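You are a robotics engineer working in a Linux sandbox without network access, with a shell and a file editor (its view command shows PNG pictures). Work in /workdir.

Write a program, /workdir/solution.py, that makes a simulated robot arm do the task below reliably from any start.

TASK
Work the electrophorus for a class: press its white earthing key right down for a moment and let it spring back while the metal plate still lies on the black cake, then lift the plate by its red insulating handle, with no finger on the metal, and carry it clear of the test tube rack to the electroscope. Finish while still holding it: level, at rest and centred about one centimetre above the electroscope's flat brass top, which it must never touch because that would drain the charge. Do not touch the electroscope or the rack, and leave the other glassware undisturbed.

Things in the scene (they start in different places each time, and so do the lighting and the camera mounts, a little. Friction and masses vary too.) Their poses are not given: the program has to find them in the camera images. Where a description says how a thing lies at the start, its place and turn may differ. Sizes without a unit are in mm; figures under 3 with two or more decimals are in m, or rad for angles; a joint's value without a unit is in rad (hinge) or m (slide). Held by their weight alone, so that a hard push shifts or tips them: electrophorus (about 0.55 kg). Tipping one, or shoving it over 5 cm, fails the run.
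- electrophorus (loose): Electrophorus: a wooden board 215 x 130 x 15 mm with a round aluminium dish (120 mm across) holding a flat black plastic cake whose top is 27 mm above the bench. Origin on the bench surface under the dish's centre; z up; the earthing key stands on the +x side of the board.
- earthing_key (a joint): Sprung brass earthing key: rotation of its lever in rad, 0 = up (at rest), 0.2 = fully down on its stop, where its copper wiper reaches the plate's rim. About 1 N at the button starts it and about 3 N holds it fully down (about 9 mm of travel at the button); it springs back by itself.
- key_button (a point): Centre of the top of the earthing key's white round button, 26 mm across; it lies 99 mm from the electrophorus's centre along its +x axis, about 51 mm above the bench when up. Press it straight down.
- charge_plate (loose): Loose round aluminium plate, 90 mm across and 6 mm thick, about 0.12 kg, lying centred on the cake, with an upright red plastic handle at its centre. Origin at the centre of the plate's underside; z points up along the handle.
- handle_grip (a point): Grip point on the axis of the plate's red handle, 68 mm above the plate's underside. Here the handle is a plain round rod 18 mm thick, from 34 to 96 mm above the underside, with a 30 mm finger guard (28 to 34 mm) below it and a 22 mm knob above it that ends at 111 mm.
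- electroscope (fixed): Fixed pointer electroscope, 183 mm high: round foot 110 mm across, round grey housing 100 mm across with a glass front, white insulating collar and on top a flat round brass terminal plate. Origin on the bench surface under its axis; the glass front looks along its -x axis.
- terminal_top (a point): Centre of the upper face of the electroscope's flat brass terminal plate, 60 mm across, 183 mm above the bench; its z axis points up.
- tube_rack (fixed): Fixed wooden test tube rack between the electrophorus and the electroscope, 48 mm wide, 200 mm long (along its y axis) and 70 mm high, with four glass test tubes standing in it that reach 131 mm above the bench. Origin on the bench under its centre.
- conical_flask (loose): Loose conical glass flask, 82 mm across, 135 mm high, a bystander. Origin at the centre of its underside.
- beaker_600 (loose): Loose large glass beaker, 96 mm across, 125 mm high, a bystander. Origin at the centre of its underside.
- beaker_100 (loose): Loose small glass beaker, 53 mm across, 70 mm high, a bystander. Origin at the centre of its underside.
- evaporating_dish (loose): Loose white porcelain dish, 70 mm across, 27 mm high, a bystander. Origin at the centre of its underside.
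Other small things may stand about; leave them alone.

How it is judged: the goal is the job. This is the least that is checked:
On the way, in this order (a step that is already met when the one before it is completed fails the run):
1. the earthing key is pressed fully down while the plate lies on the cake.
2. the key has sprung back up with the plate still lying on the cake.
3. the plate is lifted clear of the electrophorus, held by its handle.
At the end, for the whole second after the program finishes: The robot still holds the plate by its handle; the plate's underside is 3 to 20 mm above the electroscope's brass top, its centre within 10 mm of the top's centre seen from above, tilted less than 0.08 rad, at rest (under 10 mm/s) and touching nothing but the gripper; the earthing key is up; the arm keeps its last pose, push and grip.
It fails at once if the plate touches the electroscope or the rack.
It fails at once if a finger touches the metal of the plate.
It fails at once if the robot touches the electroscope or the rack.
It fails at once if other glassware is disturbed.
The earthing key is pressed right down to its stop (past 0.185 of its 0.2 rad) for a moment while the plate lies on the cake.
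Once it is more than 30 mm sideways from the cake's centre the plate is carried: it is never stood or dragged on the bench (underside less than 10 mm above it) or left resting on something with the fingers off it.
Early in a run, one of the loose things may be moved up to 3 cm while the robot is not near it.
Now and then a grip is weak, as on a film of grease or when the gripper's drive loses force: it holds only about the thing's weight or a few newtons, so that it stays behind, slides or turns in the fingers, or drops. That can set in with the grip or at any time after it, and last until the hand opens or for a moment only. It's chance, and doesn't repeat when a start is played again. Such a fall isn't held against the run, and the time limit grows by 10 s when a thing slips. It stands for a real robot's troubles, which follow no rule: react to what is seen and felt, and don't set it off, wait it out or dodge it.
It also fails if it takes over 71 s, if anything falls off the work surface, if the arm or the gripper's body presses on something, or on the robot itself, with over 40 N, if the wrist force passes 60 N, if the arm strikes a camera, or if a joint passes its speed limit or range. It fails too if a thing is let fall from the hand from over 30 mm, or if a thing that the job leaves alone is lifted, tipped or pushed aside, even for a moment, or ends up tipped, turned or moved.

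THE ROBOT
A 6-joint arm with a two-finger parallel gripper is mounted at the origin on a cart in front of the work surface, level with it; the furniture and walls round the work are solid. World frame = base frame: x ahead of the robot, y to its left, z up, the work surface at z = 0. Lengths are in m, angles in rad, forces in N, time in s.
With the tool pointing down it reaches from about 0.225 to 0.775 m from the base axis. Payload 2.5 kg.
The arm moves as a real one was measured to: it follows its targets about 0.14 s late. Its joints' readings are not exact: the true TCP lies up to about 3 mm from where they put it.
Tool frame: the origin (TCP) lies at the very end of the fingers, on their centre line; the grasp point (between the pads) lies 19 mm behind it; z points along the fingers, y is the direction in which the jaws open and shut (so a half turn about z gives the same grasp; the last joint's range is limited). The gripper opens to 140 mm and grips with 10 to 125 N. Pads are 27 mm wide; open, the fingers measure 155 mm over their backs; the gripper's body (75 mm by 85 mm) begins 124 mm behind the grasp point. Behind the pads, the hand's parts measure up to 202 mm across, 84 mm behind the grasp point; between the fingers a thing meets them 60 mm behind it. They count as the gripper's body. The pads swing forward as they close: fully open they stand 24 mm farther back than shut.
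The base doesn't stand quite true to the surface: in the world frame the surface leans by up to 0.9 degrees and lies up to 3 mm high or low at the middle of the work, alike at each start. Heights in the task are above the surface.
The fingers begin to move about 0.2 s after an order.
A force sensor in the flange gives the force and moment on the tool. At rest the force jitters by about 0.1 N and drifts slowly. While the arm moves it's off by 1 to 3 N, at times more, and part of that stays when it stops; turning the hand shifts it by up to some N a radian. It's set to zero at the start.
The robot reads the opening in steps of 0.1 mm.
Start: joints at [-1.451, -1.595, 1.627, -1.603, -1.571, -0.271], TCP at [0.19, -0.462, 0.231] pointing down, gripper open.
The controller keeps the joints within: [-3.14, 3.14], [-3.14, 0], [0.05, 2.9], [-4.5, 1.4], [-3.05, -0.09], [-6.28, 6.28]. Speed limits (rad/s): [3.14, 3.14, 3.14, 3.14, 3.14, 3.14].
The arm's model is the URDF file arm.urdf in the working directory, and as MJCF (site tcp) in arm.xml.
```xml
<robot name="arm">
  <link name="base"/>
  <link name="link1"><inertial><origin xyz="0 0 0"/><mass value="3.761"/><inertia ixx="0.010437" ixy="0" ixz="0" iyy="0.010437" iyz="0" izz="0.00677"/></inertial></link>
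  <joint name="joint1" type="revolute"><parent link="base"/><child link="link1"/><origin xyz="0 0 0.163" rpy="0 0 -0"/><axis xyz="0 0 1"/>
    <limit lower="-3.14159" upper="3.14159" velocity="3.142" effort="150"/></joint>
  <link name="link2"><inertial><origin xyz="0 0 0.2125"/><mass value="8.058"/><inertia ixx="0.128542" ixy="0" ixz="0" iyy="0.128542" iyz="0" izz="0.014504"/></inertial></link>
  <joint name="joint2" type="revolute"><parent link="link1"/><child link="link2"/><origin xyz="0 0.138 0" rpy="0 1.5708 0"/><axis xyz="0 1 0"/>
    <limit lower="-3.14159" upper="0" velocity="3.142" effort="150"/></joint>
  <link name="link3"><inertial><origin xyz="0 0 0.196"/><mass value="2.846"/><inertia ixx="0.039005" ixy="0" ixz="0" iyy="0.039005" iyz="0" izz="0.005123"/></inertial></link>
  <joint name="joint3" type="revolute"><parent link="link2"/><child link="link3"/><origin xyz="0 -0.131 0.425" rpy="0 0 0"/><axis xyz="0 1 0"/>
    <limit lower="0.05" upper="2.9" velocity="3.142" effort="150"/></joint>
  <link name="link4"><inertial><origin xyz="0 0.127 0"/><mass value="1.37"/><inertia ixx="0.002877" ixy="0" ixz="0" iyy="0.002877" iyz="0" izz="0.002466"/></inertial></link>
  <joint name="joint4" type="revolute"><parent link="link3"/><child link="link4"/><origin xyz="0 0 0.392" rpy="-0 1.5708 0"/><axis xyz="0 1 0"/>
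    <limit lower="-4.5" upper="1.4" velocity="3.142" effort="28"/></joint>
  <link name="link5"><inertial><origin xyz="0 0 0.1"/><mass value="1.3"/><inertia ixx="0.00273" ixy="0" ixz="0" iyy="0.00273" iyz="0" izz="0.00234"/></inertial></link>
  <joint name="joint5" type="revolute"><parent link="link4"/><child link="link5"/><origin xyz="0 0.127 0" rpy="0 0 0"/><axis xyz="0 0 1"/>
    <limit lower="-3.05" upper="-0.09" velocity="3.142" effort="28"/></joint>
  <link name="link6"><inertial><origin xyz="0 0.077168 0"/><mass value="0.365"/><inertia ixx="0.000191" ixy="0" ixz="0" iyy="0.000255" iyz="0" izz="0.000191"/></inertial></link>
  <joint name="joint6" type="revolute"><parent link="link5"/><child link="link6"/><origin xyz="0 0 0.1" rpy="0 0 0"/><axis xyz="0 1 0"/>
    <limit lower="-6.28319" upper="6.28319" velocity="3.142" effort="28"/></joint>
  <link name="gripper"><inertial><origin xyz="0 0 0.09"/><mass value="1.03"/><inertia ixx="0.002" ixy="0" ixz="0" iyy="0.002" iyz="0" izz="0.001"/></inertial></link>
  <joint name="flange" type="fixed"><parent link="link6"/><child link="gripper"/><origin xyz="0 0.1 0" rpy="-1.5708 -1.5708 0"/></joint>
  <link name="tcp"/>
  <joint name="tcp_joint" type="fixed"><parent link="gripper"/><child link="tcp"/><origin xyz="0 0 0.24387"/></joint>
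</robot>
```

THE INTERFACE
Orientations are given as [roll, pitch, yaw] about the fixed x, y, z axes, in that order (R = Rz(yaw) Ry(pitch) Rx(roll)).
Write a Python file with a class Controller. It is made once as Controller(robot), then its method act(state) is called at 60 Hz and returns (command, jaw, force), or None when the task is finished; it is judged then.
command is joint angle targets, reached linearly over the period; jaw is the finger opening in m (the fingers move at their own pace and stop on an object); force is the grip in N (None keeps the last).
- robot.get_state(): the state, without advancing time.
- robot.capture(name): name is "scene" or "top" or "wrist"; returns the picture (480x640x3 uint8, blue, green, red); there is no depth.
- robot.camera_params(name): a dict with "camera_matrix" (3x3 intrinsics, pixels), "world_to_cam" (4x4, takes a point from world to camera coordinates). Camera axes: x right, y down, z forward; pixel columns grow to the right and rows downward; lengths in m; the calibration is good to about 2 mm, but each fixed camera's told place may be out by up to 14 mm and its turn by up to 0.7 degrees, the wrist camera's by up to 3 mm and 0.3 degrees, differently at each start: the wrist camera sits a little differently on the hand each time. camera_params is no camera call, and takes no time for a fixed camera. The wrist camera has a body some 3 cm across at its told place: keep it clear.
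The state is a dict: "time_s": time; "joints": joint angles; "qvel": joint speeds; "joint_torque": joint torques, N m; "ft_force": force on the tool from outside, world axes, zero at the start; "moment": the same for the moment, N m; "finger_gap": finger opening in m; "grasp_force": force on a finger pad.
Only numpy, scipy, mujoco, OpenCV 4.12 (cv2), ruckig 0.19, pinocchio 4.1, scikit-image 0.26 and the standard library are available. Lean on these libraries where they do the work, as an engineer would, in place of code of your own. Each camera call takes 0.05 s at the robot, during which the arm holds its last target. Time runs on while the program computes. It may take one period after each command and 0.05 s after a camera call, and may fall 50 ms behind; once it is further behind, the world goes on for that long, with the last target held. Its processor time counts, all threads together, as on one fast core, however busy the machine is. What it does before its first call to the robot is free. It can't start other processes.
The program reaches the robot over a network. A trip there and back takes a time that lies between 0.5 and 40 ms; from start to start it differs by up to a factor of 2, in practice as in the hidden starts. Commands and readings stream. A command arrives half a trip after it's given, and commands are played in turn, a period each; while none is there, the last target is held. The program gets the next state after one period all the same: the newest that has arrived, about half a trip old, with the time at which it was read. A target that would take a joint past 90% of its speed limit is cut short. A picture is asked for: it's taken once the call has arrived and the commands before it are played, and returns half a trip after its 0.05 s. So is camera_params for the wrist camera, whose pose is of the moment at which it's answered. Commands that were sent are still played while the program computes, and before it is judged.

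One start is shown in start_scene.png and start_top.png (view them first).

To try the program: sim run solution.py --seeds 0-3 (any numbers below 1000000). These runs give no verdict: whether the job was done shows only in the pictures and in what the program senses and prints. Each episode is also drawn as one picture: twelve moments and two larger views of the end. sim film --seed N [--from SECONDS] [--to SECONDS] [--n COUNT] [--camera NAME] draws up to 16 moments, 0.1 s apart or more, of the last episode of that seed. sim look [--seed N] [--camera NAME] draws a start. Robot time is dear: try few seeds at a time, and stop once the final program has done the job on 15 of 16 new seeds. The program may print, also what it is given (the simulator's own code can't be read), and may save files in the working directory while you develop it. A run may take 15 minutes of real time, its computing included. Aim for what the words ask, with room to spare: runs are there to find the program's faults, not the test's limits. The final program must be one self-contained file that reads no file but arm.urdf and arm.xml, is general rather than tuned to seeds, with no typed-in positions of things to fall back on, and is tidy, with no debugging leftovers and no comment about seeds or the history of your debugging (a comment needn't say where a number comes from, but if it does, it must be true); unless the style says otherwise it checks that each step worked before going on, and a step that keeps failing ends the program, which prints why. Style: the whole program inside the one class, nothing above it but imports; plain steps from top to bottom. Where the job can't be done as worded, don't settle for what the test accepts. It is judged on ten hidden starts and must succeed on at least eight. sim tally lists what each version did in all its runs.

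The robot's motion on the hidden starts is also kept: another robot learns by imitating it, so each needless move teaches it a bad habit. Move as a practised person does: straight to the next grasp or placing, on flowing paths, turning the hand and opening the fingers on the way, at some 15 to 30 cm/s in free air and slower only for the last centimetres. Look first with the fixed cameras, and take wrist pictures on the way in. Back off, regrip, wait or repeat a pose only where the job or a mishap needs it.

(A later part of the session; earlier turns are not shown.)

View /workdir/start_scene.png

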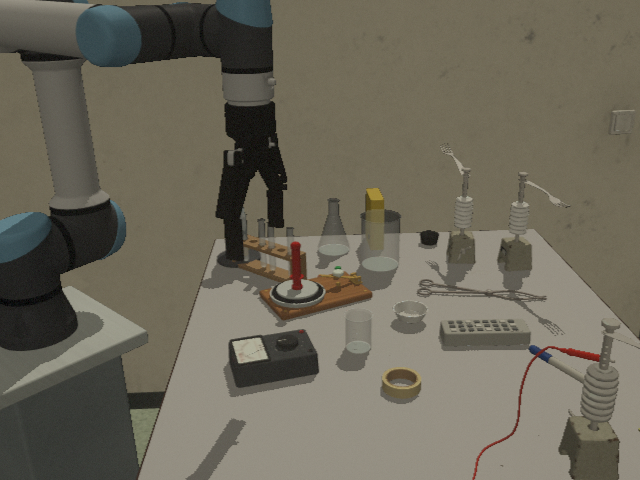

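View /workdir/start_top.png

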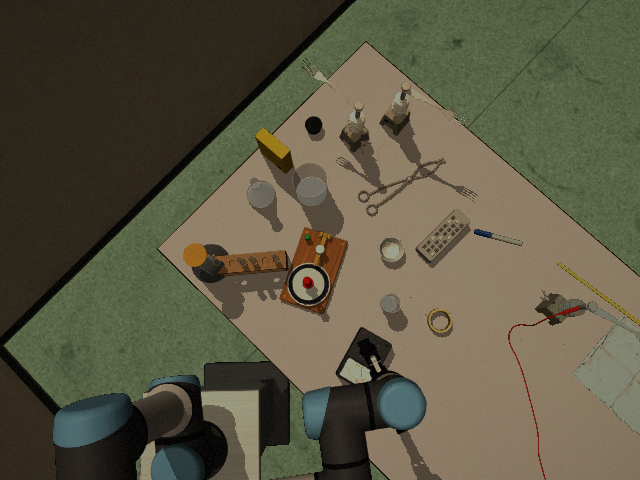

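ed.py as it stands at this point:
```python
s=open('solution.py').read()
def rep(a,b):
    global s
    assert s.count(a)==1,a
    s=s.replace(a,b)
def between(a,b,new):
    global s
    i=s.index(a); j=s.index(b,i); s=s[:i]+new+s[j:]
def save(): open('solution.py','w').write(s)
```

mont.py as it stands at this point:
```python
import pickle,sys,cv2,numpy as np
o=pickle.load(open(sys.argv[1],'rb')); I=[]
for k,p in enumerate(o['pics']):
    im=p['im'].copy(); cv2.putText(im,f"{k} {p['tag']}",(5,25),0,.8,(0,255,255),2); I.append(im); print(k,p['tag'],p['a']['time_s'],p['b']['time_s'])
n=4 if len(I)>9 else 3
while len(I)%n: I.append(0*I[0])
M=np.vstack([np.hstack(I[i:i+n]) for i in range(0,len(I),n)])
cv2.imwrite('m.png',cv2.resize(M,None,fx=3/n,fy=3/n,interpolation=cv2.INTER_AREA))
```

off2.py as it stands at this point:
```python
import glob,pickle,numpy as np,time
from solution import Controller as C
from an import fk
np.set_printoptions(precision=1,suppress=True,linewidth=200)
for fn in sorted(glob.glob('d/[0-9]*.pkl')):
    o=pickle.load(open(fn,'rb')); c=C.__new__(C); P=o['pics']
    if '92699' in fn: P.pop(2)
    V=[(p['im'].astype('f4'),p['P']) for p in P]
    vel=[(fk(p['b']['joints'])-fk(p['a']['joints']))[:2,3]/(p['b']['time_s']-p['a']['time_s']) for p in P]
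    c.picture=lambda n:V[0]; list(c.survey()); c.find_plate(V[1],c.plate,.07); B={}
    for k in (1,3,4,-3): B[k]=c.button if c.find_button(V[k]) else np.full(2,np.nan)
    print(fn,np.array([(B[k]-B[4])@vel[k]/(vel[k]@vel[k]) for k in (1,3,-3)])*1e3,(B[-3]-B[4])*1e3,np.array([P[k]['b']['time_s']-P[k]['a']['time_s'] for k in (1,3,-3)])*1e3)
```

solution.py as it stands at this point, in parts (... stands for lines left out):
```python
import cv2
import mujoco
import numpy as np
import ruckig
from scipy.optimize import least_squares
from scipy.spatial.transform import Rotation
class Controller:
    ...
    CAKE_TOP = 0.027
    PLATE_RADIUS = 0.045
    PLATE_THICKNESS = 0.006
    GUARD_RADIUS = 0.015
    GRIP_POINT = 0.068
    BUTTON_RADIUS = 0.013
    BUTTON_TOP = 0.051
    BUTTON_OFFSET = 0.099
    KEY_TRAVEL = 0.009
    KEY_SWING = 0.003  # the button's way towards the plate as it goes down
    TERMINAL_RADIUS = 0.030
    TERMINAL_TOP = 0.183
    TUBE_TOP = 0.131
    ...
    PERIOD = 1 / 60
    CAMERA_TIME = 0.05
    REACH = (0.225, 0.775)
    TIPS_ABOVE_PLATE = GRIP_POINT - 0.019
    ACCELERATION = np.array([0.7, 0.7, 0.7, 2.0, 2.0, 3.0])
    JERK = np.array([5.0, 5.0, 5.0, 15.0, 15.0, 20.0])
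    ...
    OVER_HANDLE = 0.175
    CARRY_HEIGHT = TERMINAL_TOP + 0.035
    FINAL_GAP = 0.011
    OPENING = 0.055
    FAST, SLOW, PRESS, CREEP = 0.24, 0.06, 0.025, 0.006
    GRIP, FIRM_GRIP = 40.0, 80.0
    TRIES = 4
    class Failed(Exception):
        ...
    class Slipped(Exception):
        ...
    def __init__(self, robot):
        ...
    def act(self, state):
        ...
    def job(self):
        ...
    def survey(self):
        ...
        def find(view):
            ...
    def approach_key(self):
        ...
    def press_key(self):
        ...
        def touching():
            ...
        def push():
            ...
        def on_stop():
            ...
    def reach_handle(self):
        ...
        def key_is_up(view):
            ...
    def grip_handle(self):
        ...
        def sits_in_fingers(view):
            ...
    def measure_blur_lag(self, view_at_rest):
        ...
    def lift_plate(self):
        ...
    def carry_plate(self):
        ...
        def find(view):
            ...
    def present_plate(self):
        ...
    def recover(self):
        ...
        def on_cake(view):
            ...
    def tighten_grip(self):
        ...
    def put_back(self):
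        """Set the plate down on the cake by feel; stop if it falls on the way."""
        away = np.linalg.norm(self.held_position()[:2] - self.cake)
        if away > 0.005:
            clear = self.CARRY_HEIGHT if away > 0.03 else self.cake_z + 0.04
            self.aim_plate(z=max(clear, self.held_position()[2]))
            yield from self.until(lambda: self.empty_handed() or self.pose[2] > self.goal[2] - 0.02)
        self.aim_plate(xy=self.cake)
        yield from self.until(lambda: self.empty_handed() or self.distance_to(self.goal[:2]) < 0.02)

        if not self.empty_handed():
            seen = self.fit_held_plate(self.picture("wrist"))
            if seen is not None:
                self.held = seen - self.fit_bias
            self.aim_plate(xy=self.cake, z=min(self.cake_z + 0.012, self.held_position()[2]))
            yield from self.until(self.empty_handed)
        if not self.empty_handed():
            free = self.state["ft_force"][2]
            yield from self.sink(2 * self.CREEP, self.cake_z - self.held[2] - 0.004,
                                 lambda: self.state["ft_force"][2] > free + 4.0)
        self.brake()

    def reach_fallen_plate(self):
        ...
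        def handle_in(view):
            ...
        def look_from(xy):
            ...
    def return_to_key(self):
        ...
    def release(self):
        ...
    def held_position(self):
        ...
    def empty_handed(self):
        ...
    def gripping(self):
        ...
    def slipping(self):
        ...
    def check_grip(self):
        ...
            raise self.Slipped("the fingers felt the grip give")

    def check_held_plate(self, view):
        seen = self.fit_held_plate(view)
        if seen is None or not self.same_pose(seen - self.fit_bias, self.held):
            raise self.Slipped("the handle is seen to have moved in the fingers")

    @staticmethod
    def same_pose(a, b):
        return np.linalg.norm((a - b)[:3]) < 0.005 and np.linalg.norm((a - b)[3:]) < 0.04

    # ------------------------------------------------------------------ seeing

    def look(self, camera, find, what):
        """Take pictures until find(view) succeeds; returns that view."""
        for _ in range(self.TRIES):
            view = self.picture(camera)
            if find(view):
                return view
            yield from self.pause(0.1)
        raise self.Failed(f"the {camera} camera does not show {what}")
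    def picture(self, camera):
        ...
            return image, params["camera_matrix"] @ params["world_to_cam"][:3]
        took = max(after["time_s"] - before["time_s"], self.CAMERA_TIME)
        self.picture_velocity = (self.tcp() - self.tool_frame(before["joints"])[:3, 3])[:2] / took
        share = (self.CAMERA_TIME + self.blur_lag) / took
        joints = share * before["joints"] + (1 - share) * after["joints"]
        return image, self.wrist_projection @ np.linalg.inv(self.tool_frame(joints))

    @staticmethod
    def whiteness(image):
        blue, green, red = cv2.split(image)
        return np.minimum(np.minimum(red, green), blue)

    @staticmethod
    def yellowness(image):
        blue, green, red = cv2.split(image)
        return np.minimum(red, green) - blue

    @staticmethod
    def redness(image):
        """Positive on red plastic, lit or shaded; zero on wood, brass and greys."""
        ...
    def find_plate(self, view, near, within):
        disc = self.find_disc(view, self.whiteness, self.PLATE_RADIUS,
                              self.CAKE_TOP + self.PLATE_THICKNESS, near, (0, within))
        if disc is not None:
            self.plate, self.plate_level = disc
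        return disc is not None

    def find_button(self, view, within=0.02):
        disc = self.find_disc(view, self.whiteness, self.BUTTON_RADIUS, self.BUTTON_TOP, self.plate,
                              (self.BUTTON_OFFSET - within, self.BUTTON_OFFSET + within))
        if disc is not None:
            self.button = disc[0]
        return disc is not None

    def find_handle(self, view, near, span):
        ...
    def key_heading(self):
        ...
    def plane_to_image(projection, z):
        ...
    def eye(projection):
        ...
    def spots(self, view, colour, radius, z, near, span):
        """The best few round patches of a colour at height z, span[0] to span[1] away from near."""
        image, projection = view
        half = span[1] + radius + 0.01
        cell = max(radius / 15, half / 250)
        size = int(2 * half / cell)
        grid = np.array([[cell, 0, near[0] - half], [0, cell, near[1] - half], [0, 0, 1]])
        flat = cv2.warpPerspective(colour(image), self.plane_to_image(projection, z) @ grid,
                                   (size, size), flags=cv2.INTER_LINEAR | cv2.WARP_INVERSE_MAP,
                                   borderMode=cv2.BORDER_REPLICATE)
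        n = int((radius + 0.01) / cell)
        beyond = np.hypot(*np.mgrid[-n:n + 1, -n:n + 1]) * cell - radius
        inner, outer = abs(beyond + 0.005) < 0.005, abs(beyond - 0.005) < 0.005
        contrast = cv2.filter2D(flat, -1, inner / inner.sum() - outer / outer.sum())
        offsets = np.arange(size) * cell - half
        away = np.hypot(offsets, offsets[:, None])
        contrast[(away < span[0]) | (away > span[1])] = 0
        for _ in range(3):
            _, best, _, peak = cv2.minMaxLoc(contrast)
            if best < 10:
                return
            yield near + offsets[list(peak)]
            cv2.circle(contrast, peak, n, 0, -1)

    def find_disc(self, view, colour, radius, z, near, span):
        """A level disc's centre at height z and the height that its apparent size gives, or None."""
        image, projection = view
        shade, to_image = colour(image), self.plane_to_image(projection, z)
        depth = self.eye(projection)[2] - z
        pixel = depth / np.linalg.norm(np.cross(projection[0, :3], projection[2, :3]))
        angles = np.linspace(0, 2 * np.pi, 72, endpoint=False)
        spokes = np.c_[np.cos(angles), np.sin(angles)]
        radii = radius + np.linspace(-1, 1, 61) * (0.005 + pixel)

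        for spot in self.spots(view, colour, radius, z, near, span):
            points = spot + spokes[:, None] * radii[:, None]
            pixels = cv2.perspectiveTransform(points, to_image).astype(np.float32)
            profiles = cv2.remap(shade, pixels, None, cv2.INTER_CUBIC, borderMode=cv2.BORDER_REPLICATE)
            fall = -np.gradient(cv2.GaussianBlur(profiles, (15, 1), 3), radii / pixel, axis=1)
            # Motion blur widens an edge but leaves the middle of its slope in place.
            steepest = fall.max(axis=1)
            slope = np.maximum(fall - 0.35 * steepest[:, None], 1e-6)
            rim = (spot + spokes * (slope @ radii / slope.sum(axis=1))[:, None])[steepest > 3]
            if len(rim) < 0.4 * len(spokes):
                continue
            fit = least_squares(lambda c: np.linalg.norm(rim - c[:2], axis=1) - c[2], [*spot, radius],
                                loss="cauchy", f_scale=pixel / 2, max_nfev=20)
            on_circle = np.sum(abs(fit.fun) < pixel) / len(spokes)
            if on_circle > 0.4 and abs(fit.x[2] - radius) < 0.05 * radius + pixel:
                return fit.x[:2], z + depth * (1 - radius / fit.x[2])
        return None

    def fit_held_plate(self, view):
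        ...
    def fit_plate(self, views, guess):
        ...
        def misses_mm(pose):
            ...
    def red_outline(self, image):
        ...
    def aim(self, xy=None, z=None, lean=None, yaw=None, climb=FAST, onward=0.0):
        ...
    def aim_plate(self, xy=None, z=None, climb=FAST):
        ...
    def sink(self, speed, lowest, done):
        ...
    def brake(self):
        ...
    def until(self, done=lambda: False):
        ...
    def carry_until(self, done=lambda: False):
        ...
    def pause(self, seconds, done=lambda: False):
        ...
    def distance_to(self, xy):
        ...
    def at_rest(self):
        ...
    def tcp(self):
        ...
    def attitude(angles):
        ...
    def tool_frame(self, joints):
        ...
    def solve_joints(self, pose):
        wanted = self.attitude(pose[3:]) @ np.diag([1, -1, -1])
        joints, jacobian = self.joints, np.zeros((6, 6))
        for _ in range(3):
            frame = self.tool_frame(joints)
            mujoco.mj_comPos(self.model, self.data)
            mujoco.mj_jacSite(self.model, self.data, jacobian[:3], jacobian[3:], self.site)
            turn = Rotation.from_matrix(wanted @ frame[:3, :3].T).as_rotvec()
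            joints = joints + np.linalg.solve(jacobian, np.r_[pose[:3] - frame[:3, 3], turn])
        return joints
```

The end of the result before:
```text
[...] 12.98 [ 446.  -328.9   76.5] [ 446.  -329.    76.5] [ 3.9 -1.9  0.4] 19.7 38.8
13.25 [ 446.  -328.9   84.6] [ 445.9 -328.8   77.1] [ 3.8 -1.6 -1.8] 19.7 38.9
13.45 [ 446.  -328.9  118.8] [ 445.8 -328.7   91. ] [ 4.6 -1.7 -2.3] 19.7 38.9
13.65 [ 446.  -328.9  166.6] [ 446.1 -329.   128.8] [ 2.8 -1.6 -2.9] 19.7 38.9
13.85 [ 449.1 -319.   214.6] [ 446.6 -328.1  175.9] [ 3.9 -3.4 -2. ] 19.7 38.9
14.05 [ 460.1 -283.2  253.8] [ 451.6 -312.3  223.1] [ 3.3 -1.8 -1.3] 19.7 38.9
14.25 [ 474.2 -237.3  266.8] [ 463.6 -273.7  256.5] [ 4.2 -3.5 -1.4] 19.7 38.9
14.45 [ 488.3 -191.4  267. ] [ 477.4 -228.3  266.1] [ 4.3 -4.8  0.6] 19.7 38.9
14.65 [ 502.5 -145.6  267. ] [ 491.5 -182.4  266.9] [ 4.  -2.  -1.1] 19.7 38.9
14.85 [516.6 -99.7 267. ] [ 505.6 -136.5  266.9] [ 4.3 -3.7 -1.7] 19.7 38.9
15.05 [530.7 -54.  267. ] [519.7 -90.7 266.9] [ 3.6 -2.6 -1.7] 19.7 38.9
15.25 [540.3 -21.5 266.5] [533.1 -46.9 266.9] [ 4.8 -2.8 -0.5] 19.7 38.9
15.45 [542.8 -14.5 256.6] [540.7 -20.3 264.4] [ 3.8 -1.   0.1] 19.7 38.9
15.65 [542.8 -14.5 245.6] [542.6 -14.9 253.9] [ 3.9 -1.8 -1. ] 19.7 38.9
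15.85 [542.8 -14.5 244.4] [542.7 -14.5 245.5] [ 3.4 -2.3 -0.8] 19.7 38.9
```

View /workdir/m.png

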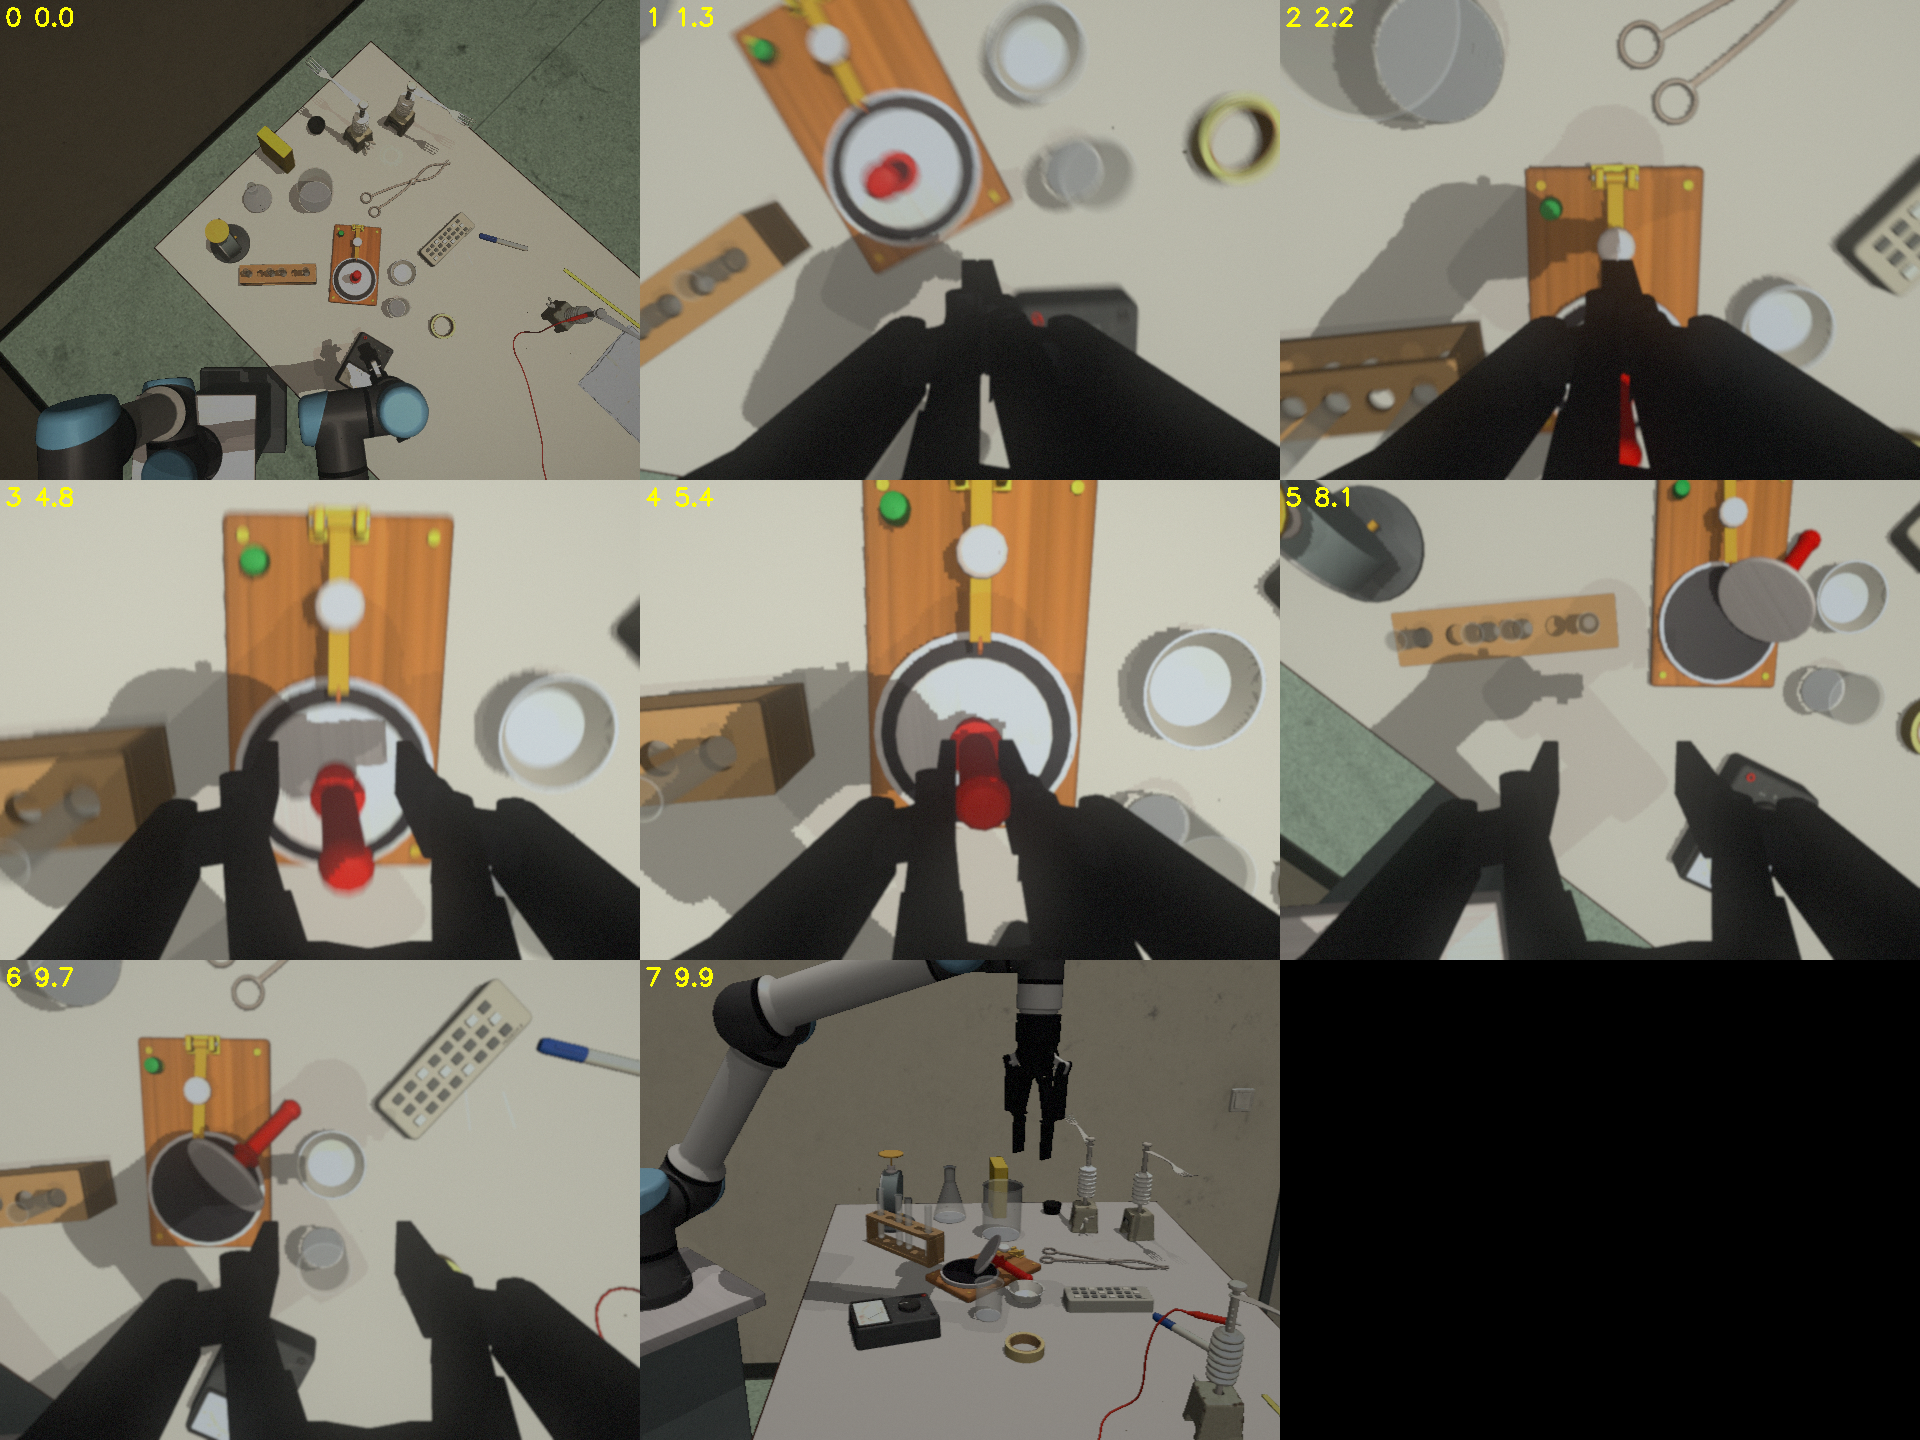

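```bash
cd /workdir; python3 - <<'E'
from ed import *
rep('''            free = self.state''','''            yield from self.pause(0.3, self.at_rest)
            free = self.state''')
rep("self.cake_z + 0.012,","self.cake_z + 0.008,")
save()
E
(cat solution.py wrap.txt; cat <<'E'
    t0=None
    def lift_plate(s):
        if s.t0 is None:
            s.aim_plate(z=.04); yield from s.until(); s.aim_plate(xy=s.cake+[-.07,0]); yield from s.until(); s.t0=s.state['time_s']; yield from s.pause(.5)
        yield from super().lift_plate()
    def meddle(s,c): return (c[0],.03,10) if s.t0 and s.state['time_s']<s.t0+1.1 else c
E
) > id.py; sim run id.py --seeds 18; python3 mont.py d/93406.pkl >/dev/null; sed -n 1,345p solution.py; awk 'length>105' solution.py
```

View /workdir/m.png

```text
seed 18: ran (4.5 s, 0.05 s of it while the program computed)
  peaks (forces smoothed over 0.04 s; joint_speed as a share of its limit): {'wrist_N': 1.67, 'joint_speed': 0.17}
  printed:
    log 93406
    0.07 disc 0.03 [588.7 -47.3 155.1]
    0.07 disc 0.045 [ 485.7 -310.5  -11.5]
    0.07 disc 0.013 [ 575.7 -344.8  -85. ]
    1.56 disc 0.045 [ 480.9 -321.3   33.9]
    1.56 disc 0.013 [ 572.2 -356.2   45.7]
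    2.40 disc 0.013 None
    2.56 disc 0.013 None
    2.72 disc 0.013 None
    2.88 disc 0.013 None
    Stopped: the wrist camera does not show the key.
    cake_z None term_z None [ 572.2 -356.2   59.4]
seed 18 drawn, picture: /workdir/pics/film_30_18.png
1 run
import cv2
import mujoco
import numpy as np
import ruckig
from scipy.optimize import least_squares
from scipy.spatial.transform import Rotation


class Controller:
    """Earths the electrophorus's plate, then holds it just above the electroscope.

    The steps are generators that yield once per control period; job() lists them in order.
    A pose is [x, y, z, lean about x, lean about y]; the hand's has its yaw as a sixth entry.
    """

    # The apparatus (m)
    CAKE_TOP = 0.027
    PLATE_RADIUS = 0.045
    PLATE_THICKNESS = 0.006
    GUARD_RADIUS = 0.015
    GRIP_POINT = 0.068
    BUTTON_RADIUS = 0.013
    BUTTON_TOP = 0.051
    BUTTON_OFFSET = 0.099
    KEY_TRAVEL = 0.009
    KEY_SWING = 0.003  # the button's way towards the plate as it goes down
    TERMINAL_RADIUS = 0.030
    TERMINAL_TOP = 0.183
    TUBE_TOP = 0.131

    # The robot (s, m)
    PERIOD = 1 / 60
    CAMERA_TIME = 0.05
    REACH = (0.225, 0.775)
    TIPS_ABOVE_PLATE = GRIP_POINT - 0.019
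    ACCELERATION = np.array([0.7, 0.7, 0.7, 2.0, 2.0, 3.0])
    JERK = np.array([5.0, 5.0, 5.0, 15.0, 15.0, 20.0])

    # How the job is done (m, m/s, N)
    OVER_HANDLE = 0.175
    CARRY_HEIGHT = TERMINAL_TOP + 0.035
    FINAL_GAP = 0.011
    OPENING = 0.055
    FAST, SLOW, PRESS, CREEP = 0.24, 0.06, 0.025, 0.006
    GRIP, FIRM_GRIP = 40.0, 80.0
    TRIES = 4

    class Failed(Exception):
        """A step cannot be done."""

    class Slipped(Exception):
        """The plate has moved in the fingers, or the grip has gone slack."""

    def __init__(self, robot):
        self.robot = robot
        self.model = mujoco.MjModel.from_xml_path("arm.xml")
        self.data = mujoco.MjData(self.model)
        self.site = self.model.site("tcp").id

        self.state = robot.get_state()
        self.joints = np.array(self.state["joints"])
        tool = self.tool_frame(self.joints)
        wrist = robot.camera_params("wrist")
        self.wrist_projection = wrist["camera_matrix"] @ (wrist["world_to_cam"] @ tool)[:3]

        # Height has a planner of its own, so that rising and travelling blend into curves.
        self.pose = np.array([*tool[:3, 3], 0, 0, np.arctan2(tool[1, 0], tool[0, 0])])
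        self.planners = []
        for axes in ([0, 1, 3, 4, 5], [2]):
            motion = ruckig.InputParameter(len(axes))
            motion.synchronization = ruckig.Synchronization.Phase
            motion.current_position = self.pose[axes].tolist()
            motion.max_acceleration = self.ACCELERATION[axes].tolist()
            motion.max_jerk = self.JERK[axes].tolist()
            self.planners.append((axes, ruckig.Ruckig(len(axes), self.PERIOD), motion,
                                  ruckig.OutputParameter(len(axes))))
        self.height_motion = motion
        self.goal = self.pose.copy()
        self.aim()

        self.jaw, self.force = 0.0, self.GRIP
        self.plate = self.button = self.terminal = None  # centres, seen from above
        self.cake = None                                 # where the plate was picked up
        self.cake_z = self.terminal_z = None             # heights of their tops
        self.plate_level = None                          # the plate's height by its apparent size
        self.held = self.held_gap = self.fit_bias = None  # how the plate sits in the fingers
        self.picture_velocity = self.reach_velocity = None
        self.blur_lag = 0.0
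        self.steps = self.job()

    def act(self, state):
        self.state = state
        try:
            next(self.steps)
        except StopIteration:
            return None
        self.arrived = True
        for axes, planner, motion, planned in self.planners:
            self.arrived &= planner.update(motion, planned) == ruckig.Result.Finished
            planned.pass_to_input(motion)
            self.pose[axes] = planned.new_position
        self.joints = self.solve_joints(self.pose)
        return self.joints, self.jaw, self.force

    # ------------------------------------------------------------------ the job

    def job(self):
        try:
            yield from self.survey()
            yield from self.approach_key()
            yield from self.press_key()
            yield from self.reach_handle()
            view_at_rest = yield from self.grip_handle()
            self.measure_blur_lag(view_at_rest)
            self.cake = self.held_position()[:2]
            for _ in range(self.TRIES):
                try:
                    yield from self.lift_plate()
                    yield from self.carry_plate()
                    yield from self.present_plate()
                    print("Done: the plate is held above the electroscope.")
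                    return
                except self.Slipped as slip:
                    print(f"Slip: {slip}.")
                    yield from self.recover()
            raise self.Failed("the plate keeps slipping")
        except self.Failed as failure:
            print(f"Stopped: {failure}.")
            self.brake()
            yield from self.until()

    def survey(self):
        """Find the plate, the key and the brass top roughly, with the top camera."""
        def find(view):
            handle = self.find_handle(view, (0, 0), self.REACH)
            brass = self.find_disc(view, self.yellowness, self.TERMINAL_RADIUS, self.TERMINAL_TOP,
                                   (0, 0), self.REACH)
            if handle is None or brass is None:
                return False
            self.terminal, self.terminal_z = brass[0], None
            return self.find_plate(view, handle, 0.03) and self.find_button(view)

        yield from self.look("top", find, "the electrophorus and the electroscope")

    def approach_key(self):
        """Pass over the handle while the fingers shut, and curve down to just above the button."""
        self.aim(xy=self.button, z=self.OVER_HANDLE, yaw=self.key_heading())
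        yield from self.until(lambda: self.distance_to(self.button) < 0.13)
        rough = self.plate
        yield from self.look(
            "wrist", lambda view: self.find_plate(view, rough, 0.07) and self.find_button(view),
            "the plate and the key")
        to_plate = self.plate - self.button

        self.aim(xy=self.button, yaw=self.key_heading())
        yield from self.until(lambda: self.distance_to(self.button) < 0.06)
        self.aim(z=self.BUTTON_TOP + 0.008, onward=self.PRESS)
        yield from self.until(lambda: self.pose[2] < self.BUTTON_TOP + 0.06)
        yield from self.look("wrist", lambda view: self.find_button(view, 0.035), "the key")
        self.plate = self.button + to_plate
        self.aim(xy=self.button, onward=self.PRESS)
        yield from self.until(lambda: self.pose[2] <= self.goal[2])

    def press_key(self):
        """Feel for the button, push it onto its stop and keep it there for a moment."""
        readings = []

        def touching():
            readings.append(self.state["ft_force"][2])
            return self.state["grasp_force"] > 0.4 or push() > 3.0

        def push():
            return self.state["ft_force"][2] - np.median(readings)

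        def on_stop():
            return push() > 7.5  # the spring alone gives about 3 N

        lowest = self.BUTTON_TOP - self.KEY_TRAVEL - 0.012
        yield from self.sink(self.PRESS, lowest, touching)
        # Going along with the button's arc keeps the push straight down and the board in place.
        self.aim(xy=self.button + (self.plate - self.button) * self.KEY_SWING / self.BUTTON_OFFSET)
        yield from self.sink(self.PRESS, self.tcp()[2] - 0.7 * self.KEY_TRAVEL, on_stop)
        for _ in range(self.TRIES):
            yield from self.sink(self.CREEP, lowest, on_stop)
            self.brake()
            yield from self.pause(0.25)
            if on_stop():
                self.cake_z = self.tcp()[2] + self.KEY_TRAVEL - self.BUTTON_TOP + self.CAKE_TOP
                return
        raise self.Failed("the key's stop was not felt")

    def reach_handle(self):
        """Let the key up, slide the opening fingers round the handle and see that the key is up."""
        def key_is_up(view):
            return (self.find_plate(view, self.plate, 0.02) and self.find_button(view)
                    and np.linalg.norm(self.button - self.plate) > rest_offset - self.KEY_SWING / 2)

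        rest_offset = np.linalg.norm(self.button - self.plate)
        released = self.pose[2] + self.KEY_TRAVEL
        self.aim(z=self.cake_z + self.TIPS_ABOVE_PLATE)
        yield from self.until(lambda: self.pose[2] > released)
        self.jaw = self.OPENING
        self.aim(xy=self.plate)
        yield from self.until(lambda: self.distance_to(self.plate) < 0.005)
        yield from self.look("wrist", key_is_up, "the key back up and the plate on the cake")
        self.reach_velocity = self.picture_velocity
        self.aim(xy=self.plate)

    def grip_handle(self):
        """Close on the handle and note how it sits in the fingers; returns the view of it."""
        def sits_in_fingers(view):
            seen = self.fit_held_plate(view)
            if seen is None:
                return False
            # Height and lean are known here, so what the fit adds to them is its own bias.
            self.held = np.array([*seen[:2], -self.TIPS_ABOVE_PLATE, 0, 0])
            self.fit_bias = seen - self.held
            return True

        yield from self.until(lambda: np.linalg.norm((self.goal - self.pose)[:3]) < 0.002)
        for _ in range(self.TRIES):
            self.jaw, self.force = 0.0, self.GRIP
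            yield from self.pause(1.0, self.gripping)
            yield from self.pause(0.05)
            if self.gripping():
                self.held_gap = self.state["finger_gap"]
                return (yield from self.look("wrist", sits_in_fingers, "the handle in the fingers"))
            print("The grip did not take.")
            yield from self.release()
        raise self.Failed("the fingers get no firm hold of the handle")

    def measure_blur_lag(self, view_at_rest):
        """Blur makes a picture seem older: compare the button as seen on the move and at rest."""
        on_the_move, velocity = self.button, self.reach_velocity
        if np.linalg.norm(velocity) > 0.08 and self.find_button(view_at_rest):
            lag = (on_the_move - self.button) @ velocity / (velocity @ velocity)
            self.blur_lag = np.clip(lag, 0, 0.03)

    def lift_plate(self):
        """Rise straight up until setting off will take the plate well over the test tubes."""
        self.aim_plate(z=self.CARRY_HEIGHT)
        yield from self.carry_until(lambda: self.held_position()[2] > self.TUBE_TOP - 0.025)

    def carry_plate(self):
        """Cross to the electroscope, sighting its top before the plate hides it."""
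        def find(view):
            self.check_held_plate(view)
            brass = self.find_disc(view, self.yellowness, self.TERMINAL_RADIUS, self.TERMINAL_TOP,
                                   self.terminal, (0, 0.05))
            if brass is None:
                return False
            self.terminal, level = brass
            # The bench may lean and the camera errs, so take the mean of the told and seen rises.
            told = self.TERMINAL_TOP - self.CAKE_TOP
            seen = np.clip(level - self.plate_level + self.PLATE_THICKNESS, told - 0.005, told + 0.005)
            self.terminal_z = self.cake_z + (told + seen) / 2
            return True

        self.aim_plate(xy=self.terminal)
        if self.terminal_z is None:
            yield from self.carry_until(lambda: self.distance_to(self.terminal) < 0.10)
            yield from self.look("wrist", find, "the electroscope's top")
            self.aim_plate(xy=self.terminal)
        yield from self.carry_until(lambda: self.distance_to(self.goal[:2]) < 0.02)

    def present_plate(self):
        """Sink the last centimetres, come to rest and see that the plate still hangs true."""
        self.aim_plate(z=self.terminal_z + self.FINAL_GAP, climb=self.SLOW)
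        yield from self.carry_until()
        yield from self.pause(0.5, lambda: self.slipping() or self.at_rest())
        self.check_grip()
        self.check_held_plate(self.picture("wrist"))
        if np.linalg.norm(self.tcp() - self.goal[:3]) > 0.003:
            raise self.Failed("the arm did not reach its place above the electroscope")

    # ------------------------------------------------------------------ mishaps

    def recover(self):
        """Get the plate safely in hand again; one that fell off the cake is earthed anew."""
        self.brake()
        if self.distance_to(self.cake) > 0.03 and (yield from self.tighten_grip()):
            return

        def on_cake(view):
            return self.find_plate(view, self.cake, 0.012)

        discharged = False
        for _ in range(self.TRIES):
            if not self.empty_handed():
                yield from self.put_back()
            dropped = self.empty_handed()
            yield from self.release()
            if not dropped or (self.distance_to(self.cake) < 0.03 and on_cake(self.picture("wrist"))):
                break
            yield from self.reach_fallen_plate()
            if on_cake(self.picture("wrist")):
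                break
            discharged = True
            yield from self.grip_handle()
        else:
            raise self.Failed("the plate keeps falling")

        yield from self.look("wrist", lambda view: on_cake(view) and self.find_button(view),
                             "the plate back on the cake")
        if discharged:
            yield from self.return_to_key()
            yield from self.press_key()
            yield from self.reach_handle()
        self.aim(xy=self.plate, z=self.cake_z + self.TIPS_ABOVE_PLATE, lean=(0, 0))
        yield from self.grip_handle()

    def tighten_grip(self):
        """Squeeze harder, clear of the electroscope; tell whether the plate then sits still."""
        self.force = self.FIRM_GRIP
        self.aim_plate(z=self.CARRY_HEIGHT + 0.02)
        poses = []
        for wait in (0.45, 0.25):
            yield from self.pause(wait, self.empty_handed)
            seen = self.fit_held_plate(self.picture("wrist")) if self.gripping() else None
            if seen is None:
                return False
            poses.append(seen - self.fit_bias)
        self.held, self.held_gap = np.mean(poses, axis=0), self.state["finger_gap"]
        return (self.same_pose(*poses) and np.linalg.norm(self.held[3:]) < 0.25
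                and self.held[2] > -self.TIPS_ABOVE_PLATE - 0.035)

    def put_back(self):
        """Set the plate down on the cake by feel; stop if it falls on the way."""
        away = np.linalg.norm(self.held_position()[:2] - self.cake)
        if away > 0.005:
            clear = self.CARRY_HEIGHT if away > 0.03 else self.cake_z + 0.04
            self.aim_plate(z=max(clear, self.held_position()[2]))
            yield from self.until(lambda: self.empty_handed() or self.pose[2] > self.goal[2] - 0.02)
        self.aim_plate(xy=self.cake)
        yield from self.until(lambda: self.empty_handed() or self.distance_to(self.goal[:2]) < 0.02)

        if not self.empty_handed():
            seen = self.fit_held_plate(self.picture("wrist"))
            if seen is not None:
                self.held = seen - self.fit_bias
            self.aim_plate(xy=self.cake, z=min(self.cake_z + 0.008, self.held_position()[2]))
            yield from self.until(self.empty_handed)
        if not self.empty_handed():
            yield from self.pause(0.3, self.at_rest)
            free = self.state["ft_force"][2]
        return (Rotation.from_rotvec([*angles[:2], 0]) * Rotation.from_rotvec([0, 0, angles[2]])).as_matrix()
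```

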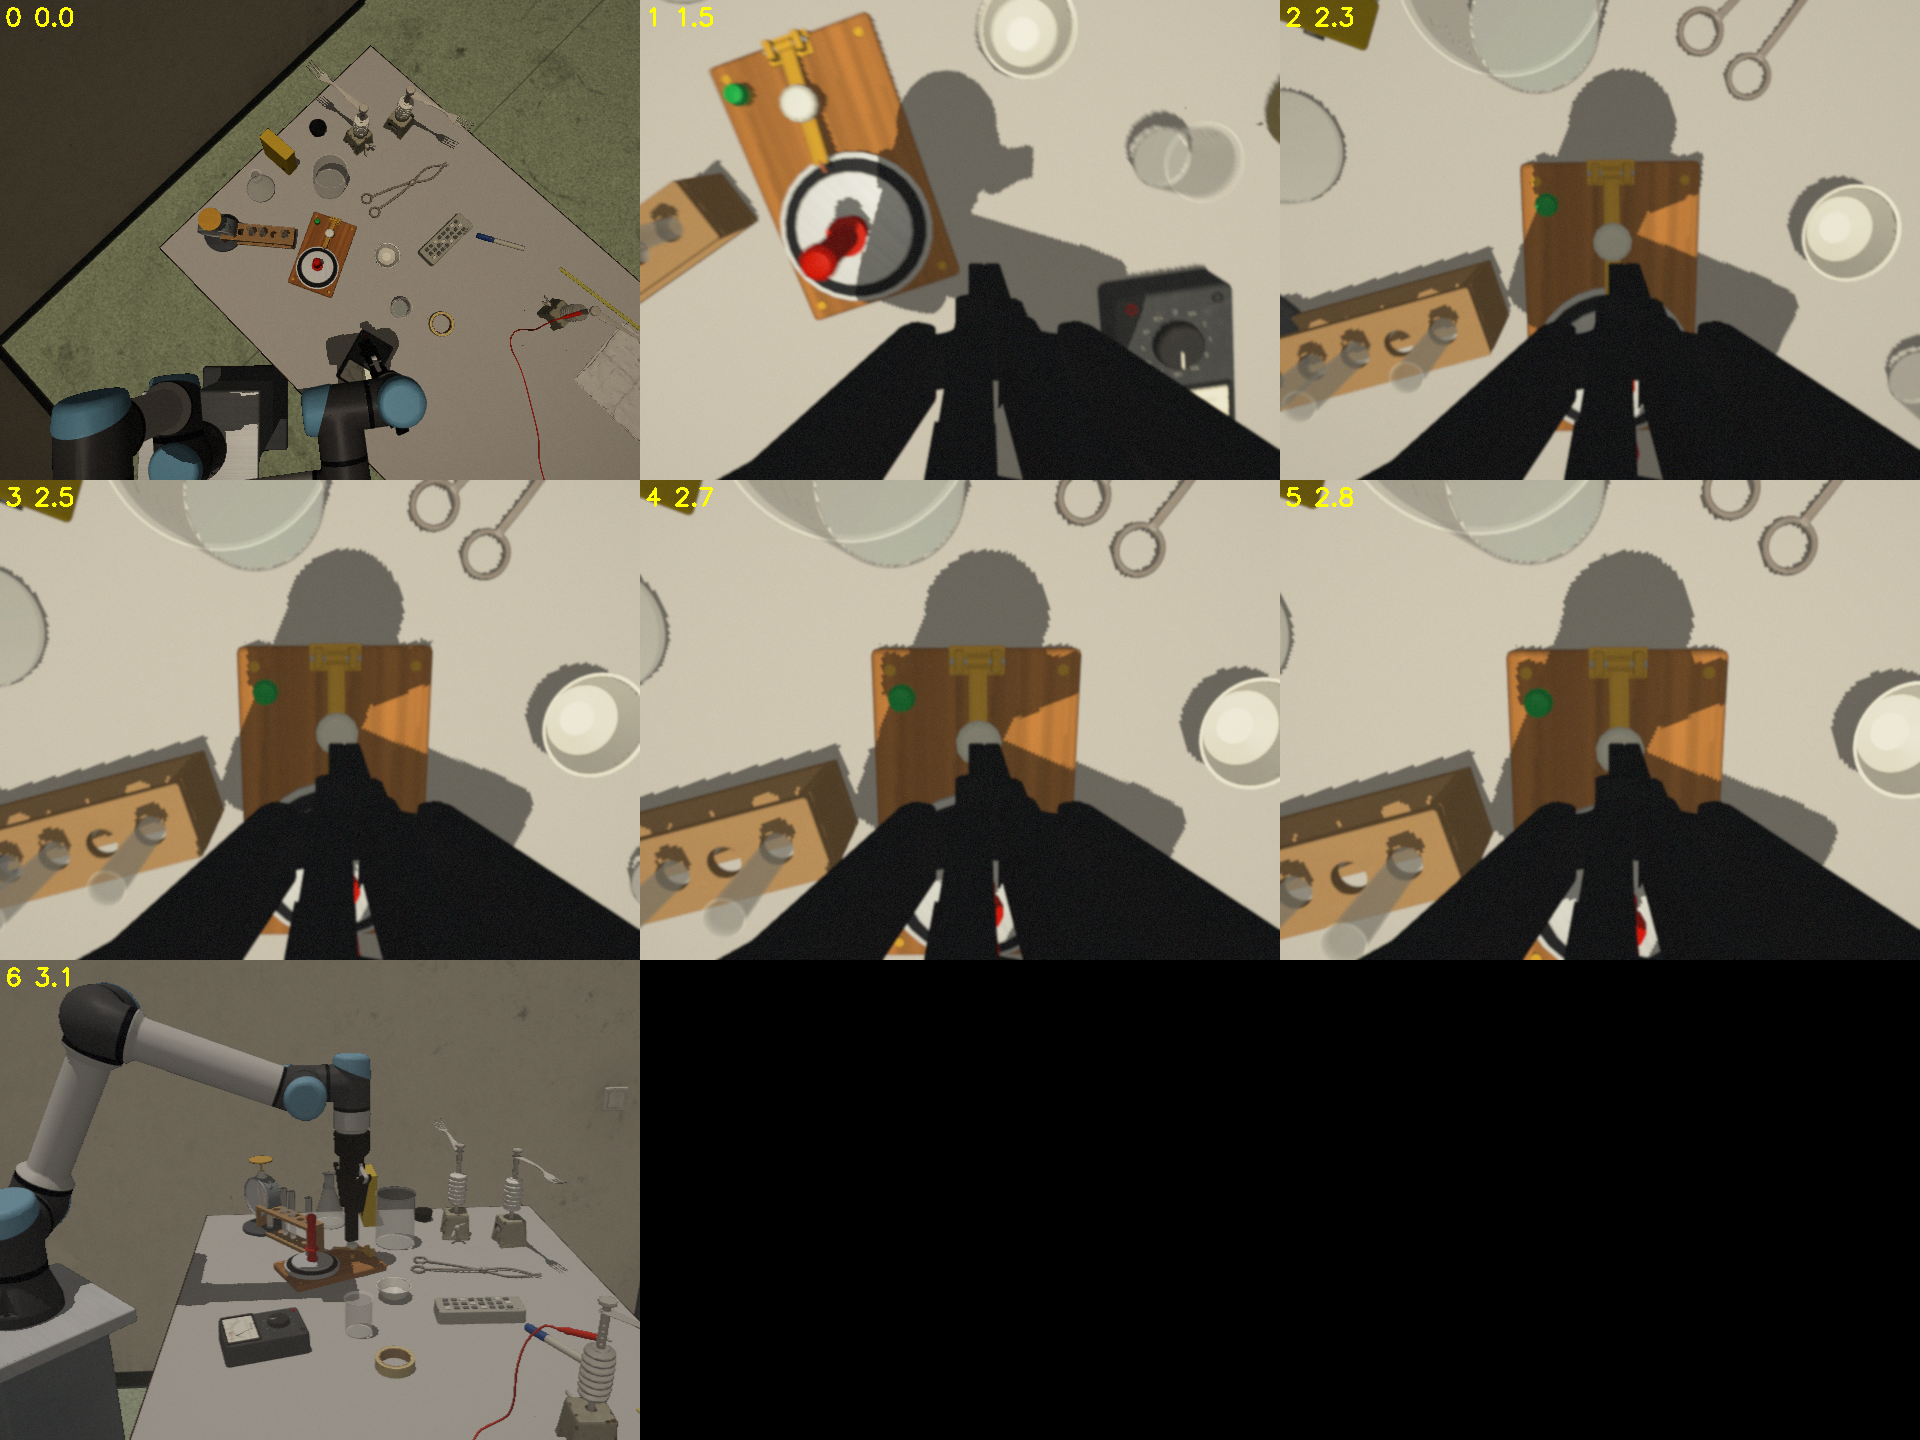

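```bash
cd /workdir; python3 - <<'E'
from ed import *
between("    def find_button(","        if disc is not None:\n            self.button",'''    def find_button(self, view, near=None):
        """Search near a place, or else all round the plate."""
        ring = (self.BUTTON_OFFSET - 0.015, self.BUTTON_OFFSET + 0.015)
        area = (self.plate, ring) if near is None else (near, (0, 0.035))
        disc = self.find_disc(view, self.paleness, self.BUTTON_RADIUS, self.BUTTON_TOP, *area)
''')
rep("self.find_button(view, 0.035)","self.find_button(view, self.button)")
rep('''    @staticmethod
    def yellowness''','''    @staticmethod
    def paleness(image):
        """High on white, lit or shaded; low on wood, brass and black."""
        blue, green, red = cv2.split(image)
        return 255 * np.minimum(red, blue) / (np.maximum(red, green) + 40)

    @staticmethod
    def yellowness''')
rep("cv2.filter2D(flat, -1,","cv2.filter2D(np.sqrt(np.maximum(flat, 0)), -1,")
rep("if best < 10:","if best < 0.5:")
rep("        for _ in range(3):\n            _, best","        for _ in range(5):\n            _, best")
rep("cv2.circle(contrast, peak, n, 0, -1)","cv2.circle(contrast, peak, min(n, size // 20), 0, -1)")
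rep("self.terminal, self.terminal_z = brass[0], None","self.terminal = brass[0]")
rep('''        self.aim_plate(xy=self.terminal)
        if self.terminal_z is None:
''','''        if self.terminal_z is None and self.distance_to(self.terminal) < 0.09:
            # A slip has brought the plate over the top before it was sighted.
            way_back = (self.cake - self.terminal) / np.linalg.norm(self.cake - self.terminal)
            self.aim_plate(xy=self.terminal + 0.10 * way_back)
            yield from self.carry_until()
        self.aim_plate(xy=self.terminal)
        if self.terminal_z is None:
''')
rep("        return (Rotation.from_rotvec([*angles[:2], 0]) * Rotation.from_rotvec([0, 0, angles[2]])).as_matrix()","        lean, yaw = Rotation.from_rotvec([*angles[:2], 0]), Rotation.from_rotvec([0, 0, angles[2]])\n        return (lean * yaw).as_matrix()")
between("        self.plate = self.button = self.terminal = None","        self.picture_velocity = self.reach",'''        self.plate = self.button = self.terminal = None   # centres, seen from above
        self.cake = None                                  # where the plate was picked up
        self.cake_z = self.terminal_z = None              # heights of their tops
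        self.plate_level = None                           # the plate's height by its apparent size
        self.held = self.held_gap = self.fit_bias = None  # how the plate sits in the fingers
''')
save()
E
cat > off3.py <<'E'
import glob,pickle,numpy as np,time
src=open('solution.py').read().replace("            if on_circle > 0.4","            L.append('%.2f(%+.1f)'%(on_circle,(fit.x[2]-radius)/(.05*radius+pixel)))\n            if on_circle > 0.4")
L=[];exec(src);C=Controller
for fn in sorted(glob.glob('d/[0-9]*.pkl')):
    o=pickle.load(open(fn,'rb')); c=C.__new__(C); V=[(p['im'].astype('f4'),p['P']) for p in o['pics']]; L.clear()
    c.picture=lambda n:V[0]; list(c.survey()); L.append('|'); ok=[c.find_plate(V[1],c.plate,.07),c.find_button(V[1])]; d1=np.linalg.norm(c.plate-c.button)
    ok.append(c.find_button(V[2],c.button))
    if '93406' not in fn:
        L.append('|');ok+=[c.find_plate(V[3],c.plate,.02),c.find_button(V[3])]
        ok.append(c.find_disc(V[-3],c.yellowness,.03,.183,c.terminal,(0,.05)) is not None)
    print(fn,''.join(str(int(k)) for k in ok),*L,'%.1f'%(1e3*(np.linalg.norm(c.plate-c.button)-d1)))
E
python3 off3.py
```

```text
d/02414.pkl 111111 1.00(-0.1) 1.00(-0.2) 1.00(-0.2) | 1.00(-0.2) 1.00(+0.0) 0.79(-0.1) | 0.60(-0.2) 1.00(-0.3) 1.00(-0.1) 0.5
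d/02963.pkl 111111 1.00(-0.1) 1.00(-0.2) 1.00(-0.2) | 0.93(-0.2) 1.00(+0.0) 1.00(-0.1) | 0.62(-0.2) 1.00(-0.2) 1.00(-0.0) 0.5
d/04353.pkl 111111 1.00(-0.1) 1.00(-0.1) 1.00(-0.3) | 0.89(-0.1) 1.00(-0.0) 1.00(-0.0) | 0.56(-0.1) 1.00(-0.3) 0.99(-0.2) 0.6
d/16358.pkl 111111 1.00(-0.1) 1.00(-0.2) 1.00(-0.2) | 0.94(-0.1) 1.00(+0.2) 1.00(+0.1) | 0.67(-0.1) 1.00(-0.2) 1.00(-0.0) -0.1
d/18332.pkl 111111 1.00(-0.1) 1.00(-0.2) 1.00(-0.2) | 1.00(-0.2) 1.00(+0.0) 0.90(-0.2) | 0.61(-0.2) 1.00(-0.1) 1.00(-0.2) 0.4
d/18869.pkl 111111 1.00(-0.0) 1.00(-0.2) 1.00(-0.1) | 0.99(-0.1) 1.00(+0.1) 1.00(+0.0) | 0.62(-0.1) 1.00(-0.1) 1.00(-0.1) 0.3
d/20818.pkl 111111 1.00(-0.1) 1.00(-0.2) 1.00(-0.2) | 0.88(-0.1) 0.71(+0.1) 1.00(-0.2) | 0.60(-0.1) 0.97(-0.1) 0.79(-0.4) 0.3
d/38588.pkl 111111 1.00(-0.1) 1.00(-0.1) 1.00(-0.2) | 0.89(-0.2) 0.99(+0.0) 0.74(-0.1) | 0.65(-0.2) 1.00(-0.2) 1.00(-0.2) -0.0
d/64494.pkl 111111 1.00(-0.1) 0.99(-0.2) 1.00(-0.1) | 1.00(-0.2) 1.00(+0.0) 1.00(-0.1) | 0.56(-0.3) 1.00(-0.2) 1.00(-0.2) 0.5
d/66422.pkl 111111 1.00(-0.2) 1.00(-0.3) 1.00(-0.2) | 0.96(-0.2) 1.00(-0.0) 0.99(-0.1) | 0.57(-0.3) 1.00(-0.3) 1.00(-0.2) 0.4
d/69378.pkl 111110 1.00(-0.2) 1.00(-0.2) 1.00(-0.2) | 0.92(-0.2) 1.00(+0.0) 0.96(-0.2) | 0.60(-0.4) 1.00(-0.4) 0.3
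d/70216.pkl 111111 1.00(-0.1) 1.00(-0.2) 1.00(-0.1) | 0.93(-0.1) 1.00(+0.1) 0.75(-0.1) | 0.68(-0.1) 1.00(-0.2) 1.00(-0.0) -0.0
d/71865.pkl 111111 1.00(-0.1) 1.00(-0.2) 1.00(-0.1) | 0.94(-0.2) 1.00(+0.1) 0.99(-0.1) | 0.64(-0.3) 1.00(-0.2) 0.94(-0.2) -0.0
d/74313.pkl 111111 1.00(-0.1) 1.00(-0.2) 1.00(-0.1) | 0.92(-0.2) 1.00(+0.1) 0.99(+0.0) | 0.61(-0.1) 1.00(-0.1) 0.99(-0.0) 0.3
d/76213.pkl 111111 1.00(-0.2) 1.00(-0.2) 1.00(-0.2) | 1.00(-0.1) 1.00(+0.0) 0.94(+0.0) | 0.61(-0.1) 1.00(-0.1) 0.96(-0.0) 0.6
d/78904.pkl 111111 1.00(-0.2) 1.00(-0.3) 1.00(-0.3) | 0.94(-0.1) 1.00(+0.1) 0.93(-0.0) | 0.60(-0.1) 1.00(-0.1) 1.00(-0.1) 0.6
d/85762.pkl 111111 1.00(-0.1) 1.00(-0.2) 1.00(-0.2) | 0.96(-0.1) 1.00(+0.0) 1.00(-0.1) | 0.61(-0.1) 1.00(-0.2) 1.00(-0.1) 0.5
d/92699.pkl 111110 1.00(-0.1) 1.00(-0.2) 1.00(-0.3) | 0.99(+0.0) 0.65(+0.1) 0.81(-0.2) | 0.50(+0.0) 0.97(-0.1) 0.11(-1.1) 0.8
d/93406.pkl 111 1.00(-0.2) 1.00(-0.3) 1.00(-0.2) | 0.89(+0.0) 0.94(+0.3) 1.00(+0.1) 0.1
```

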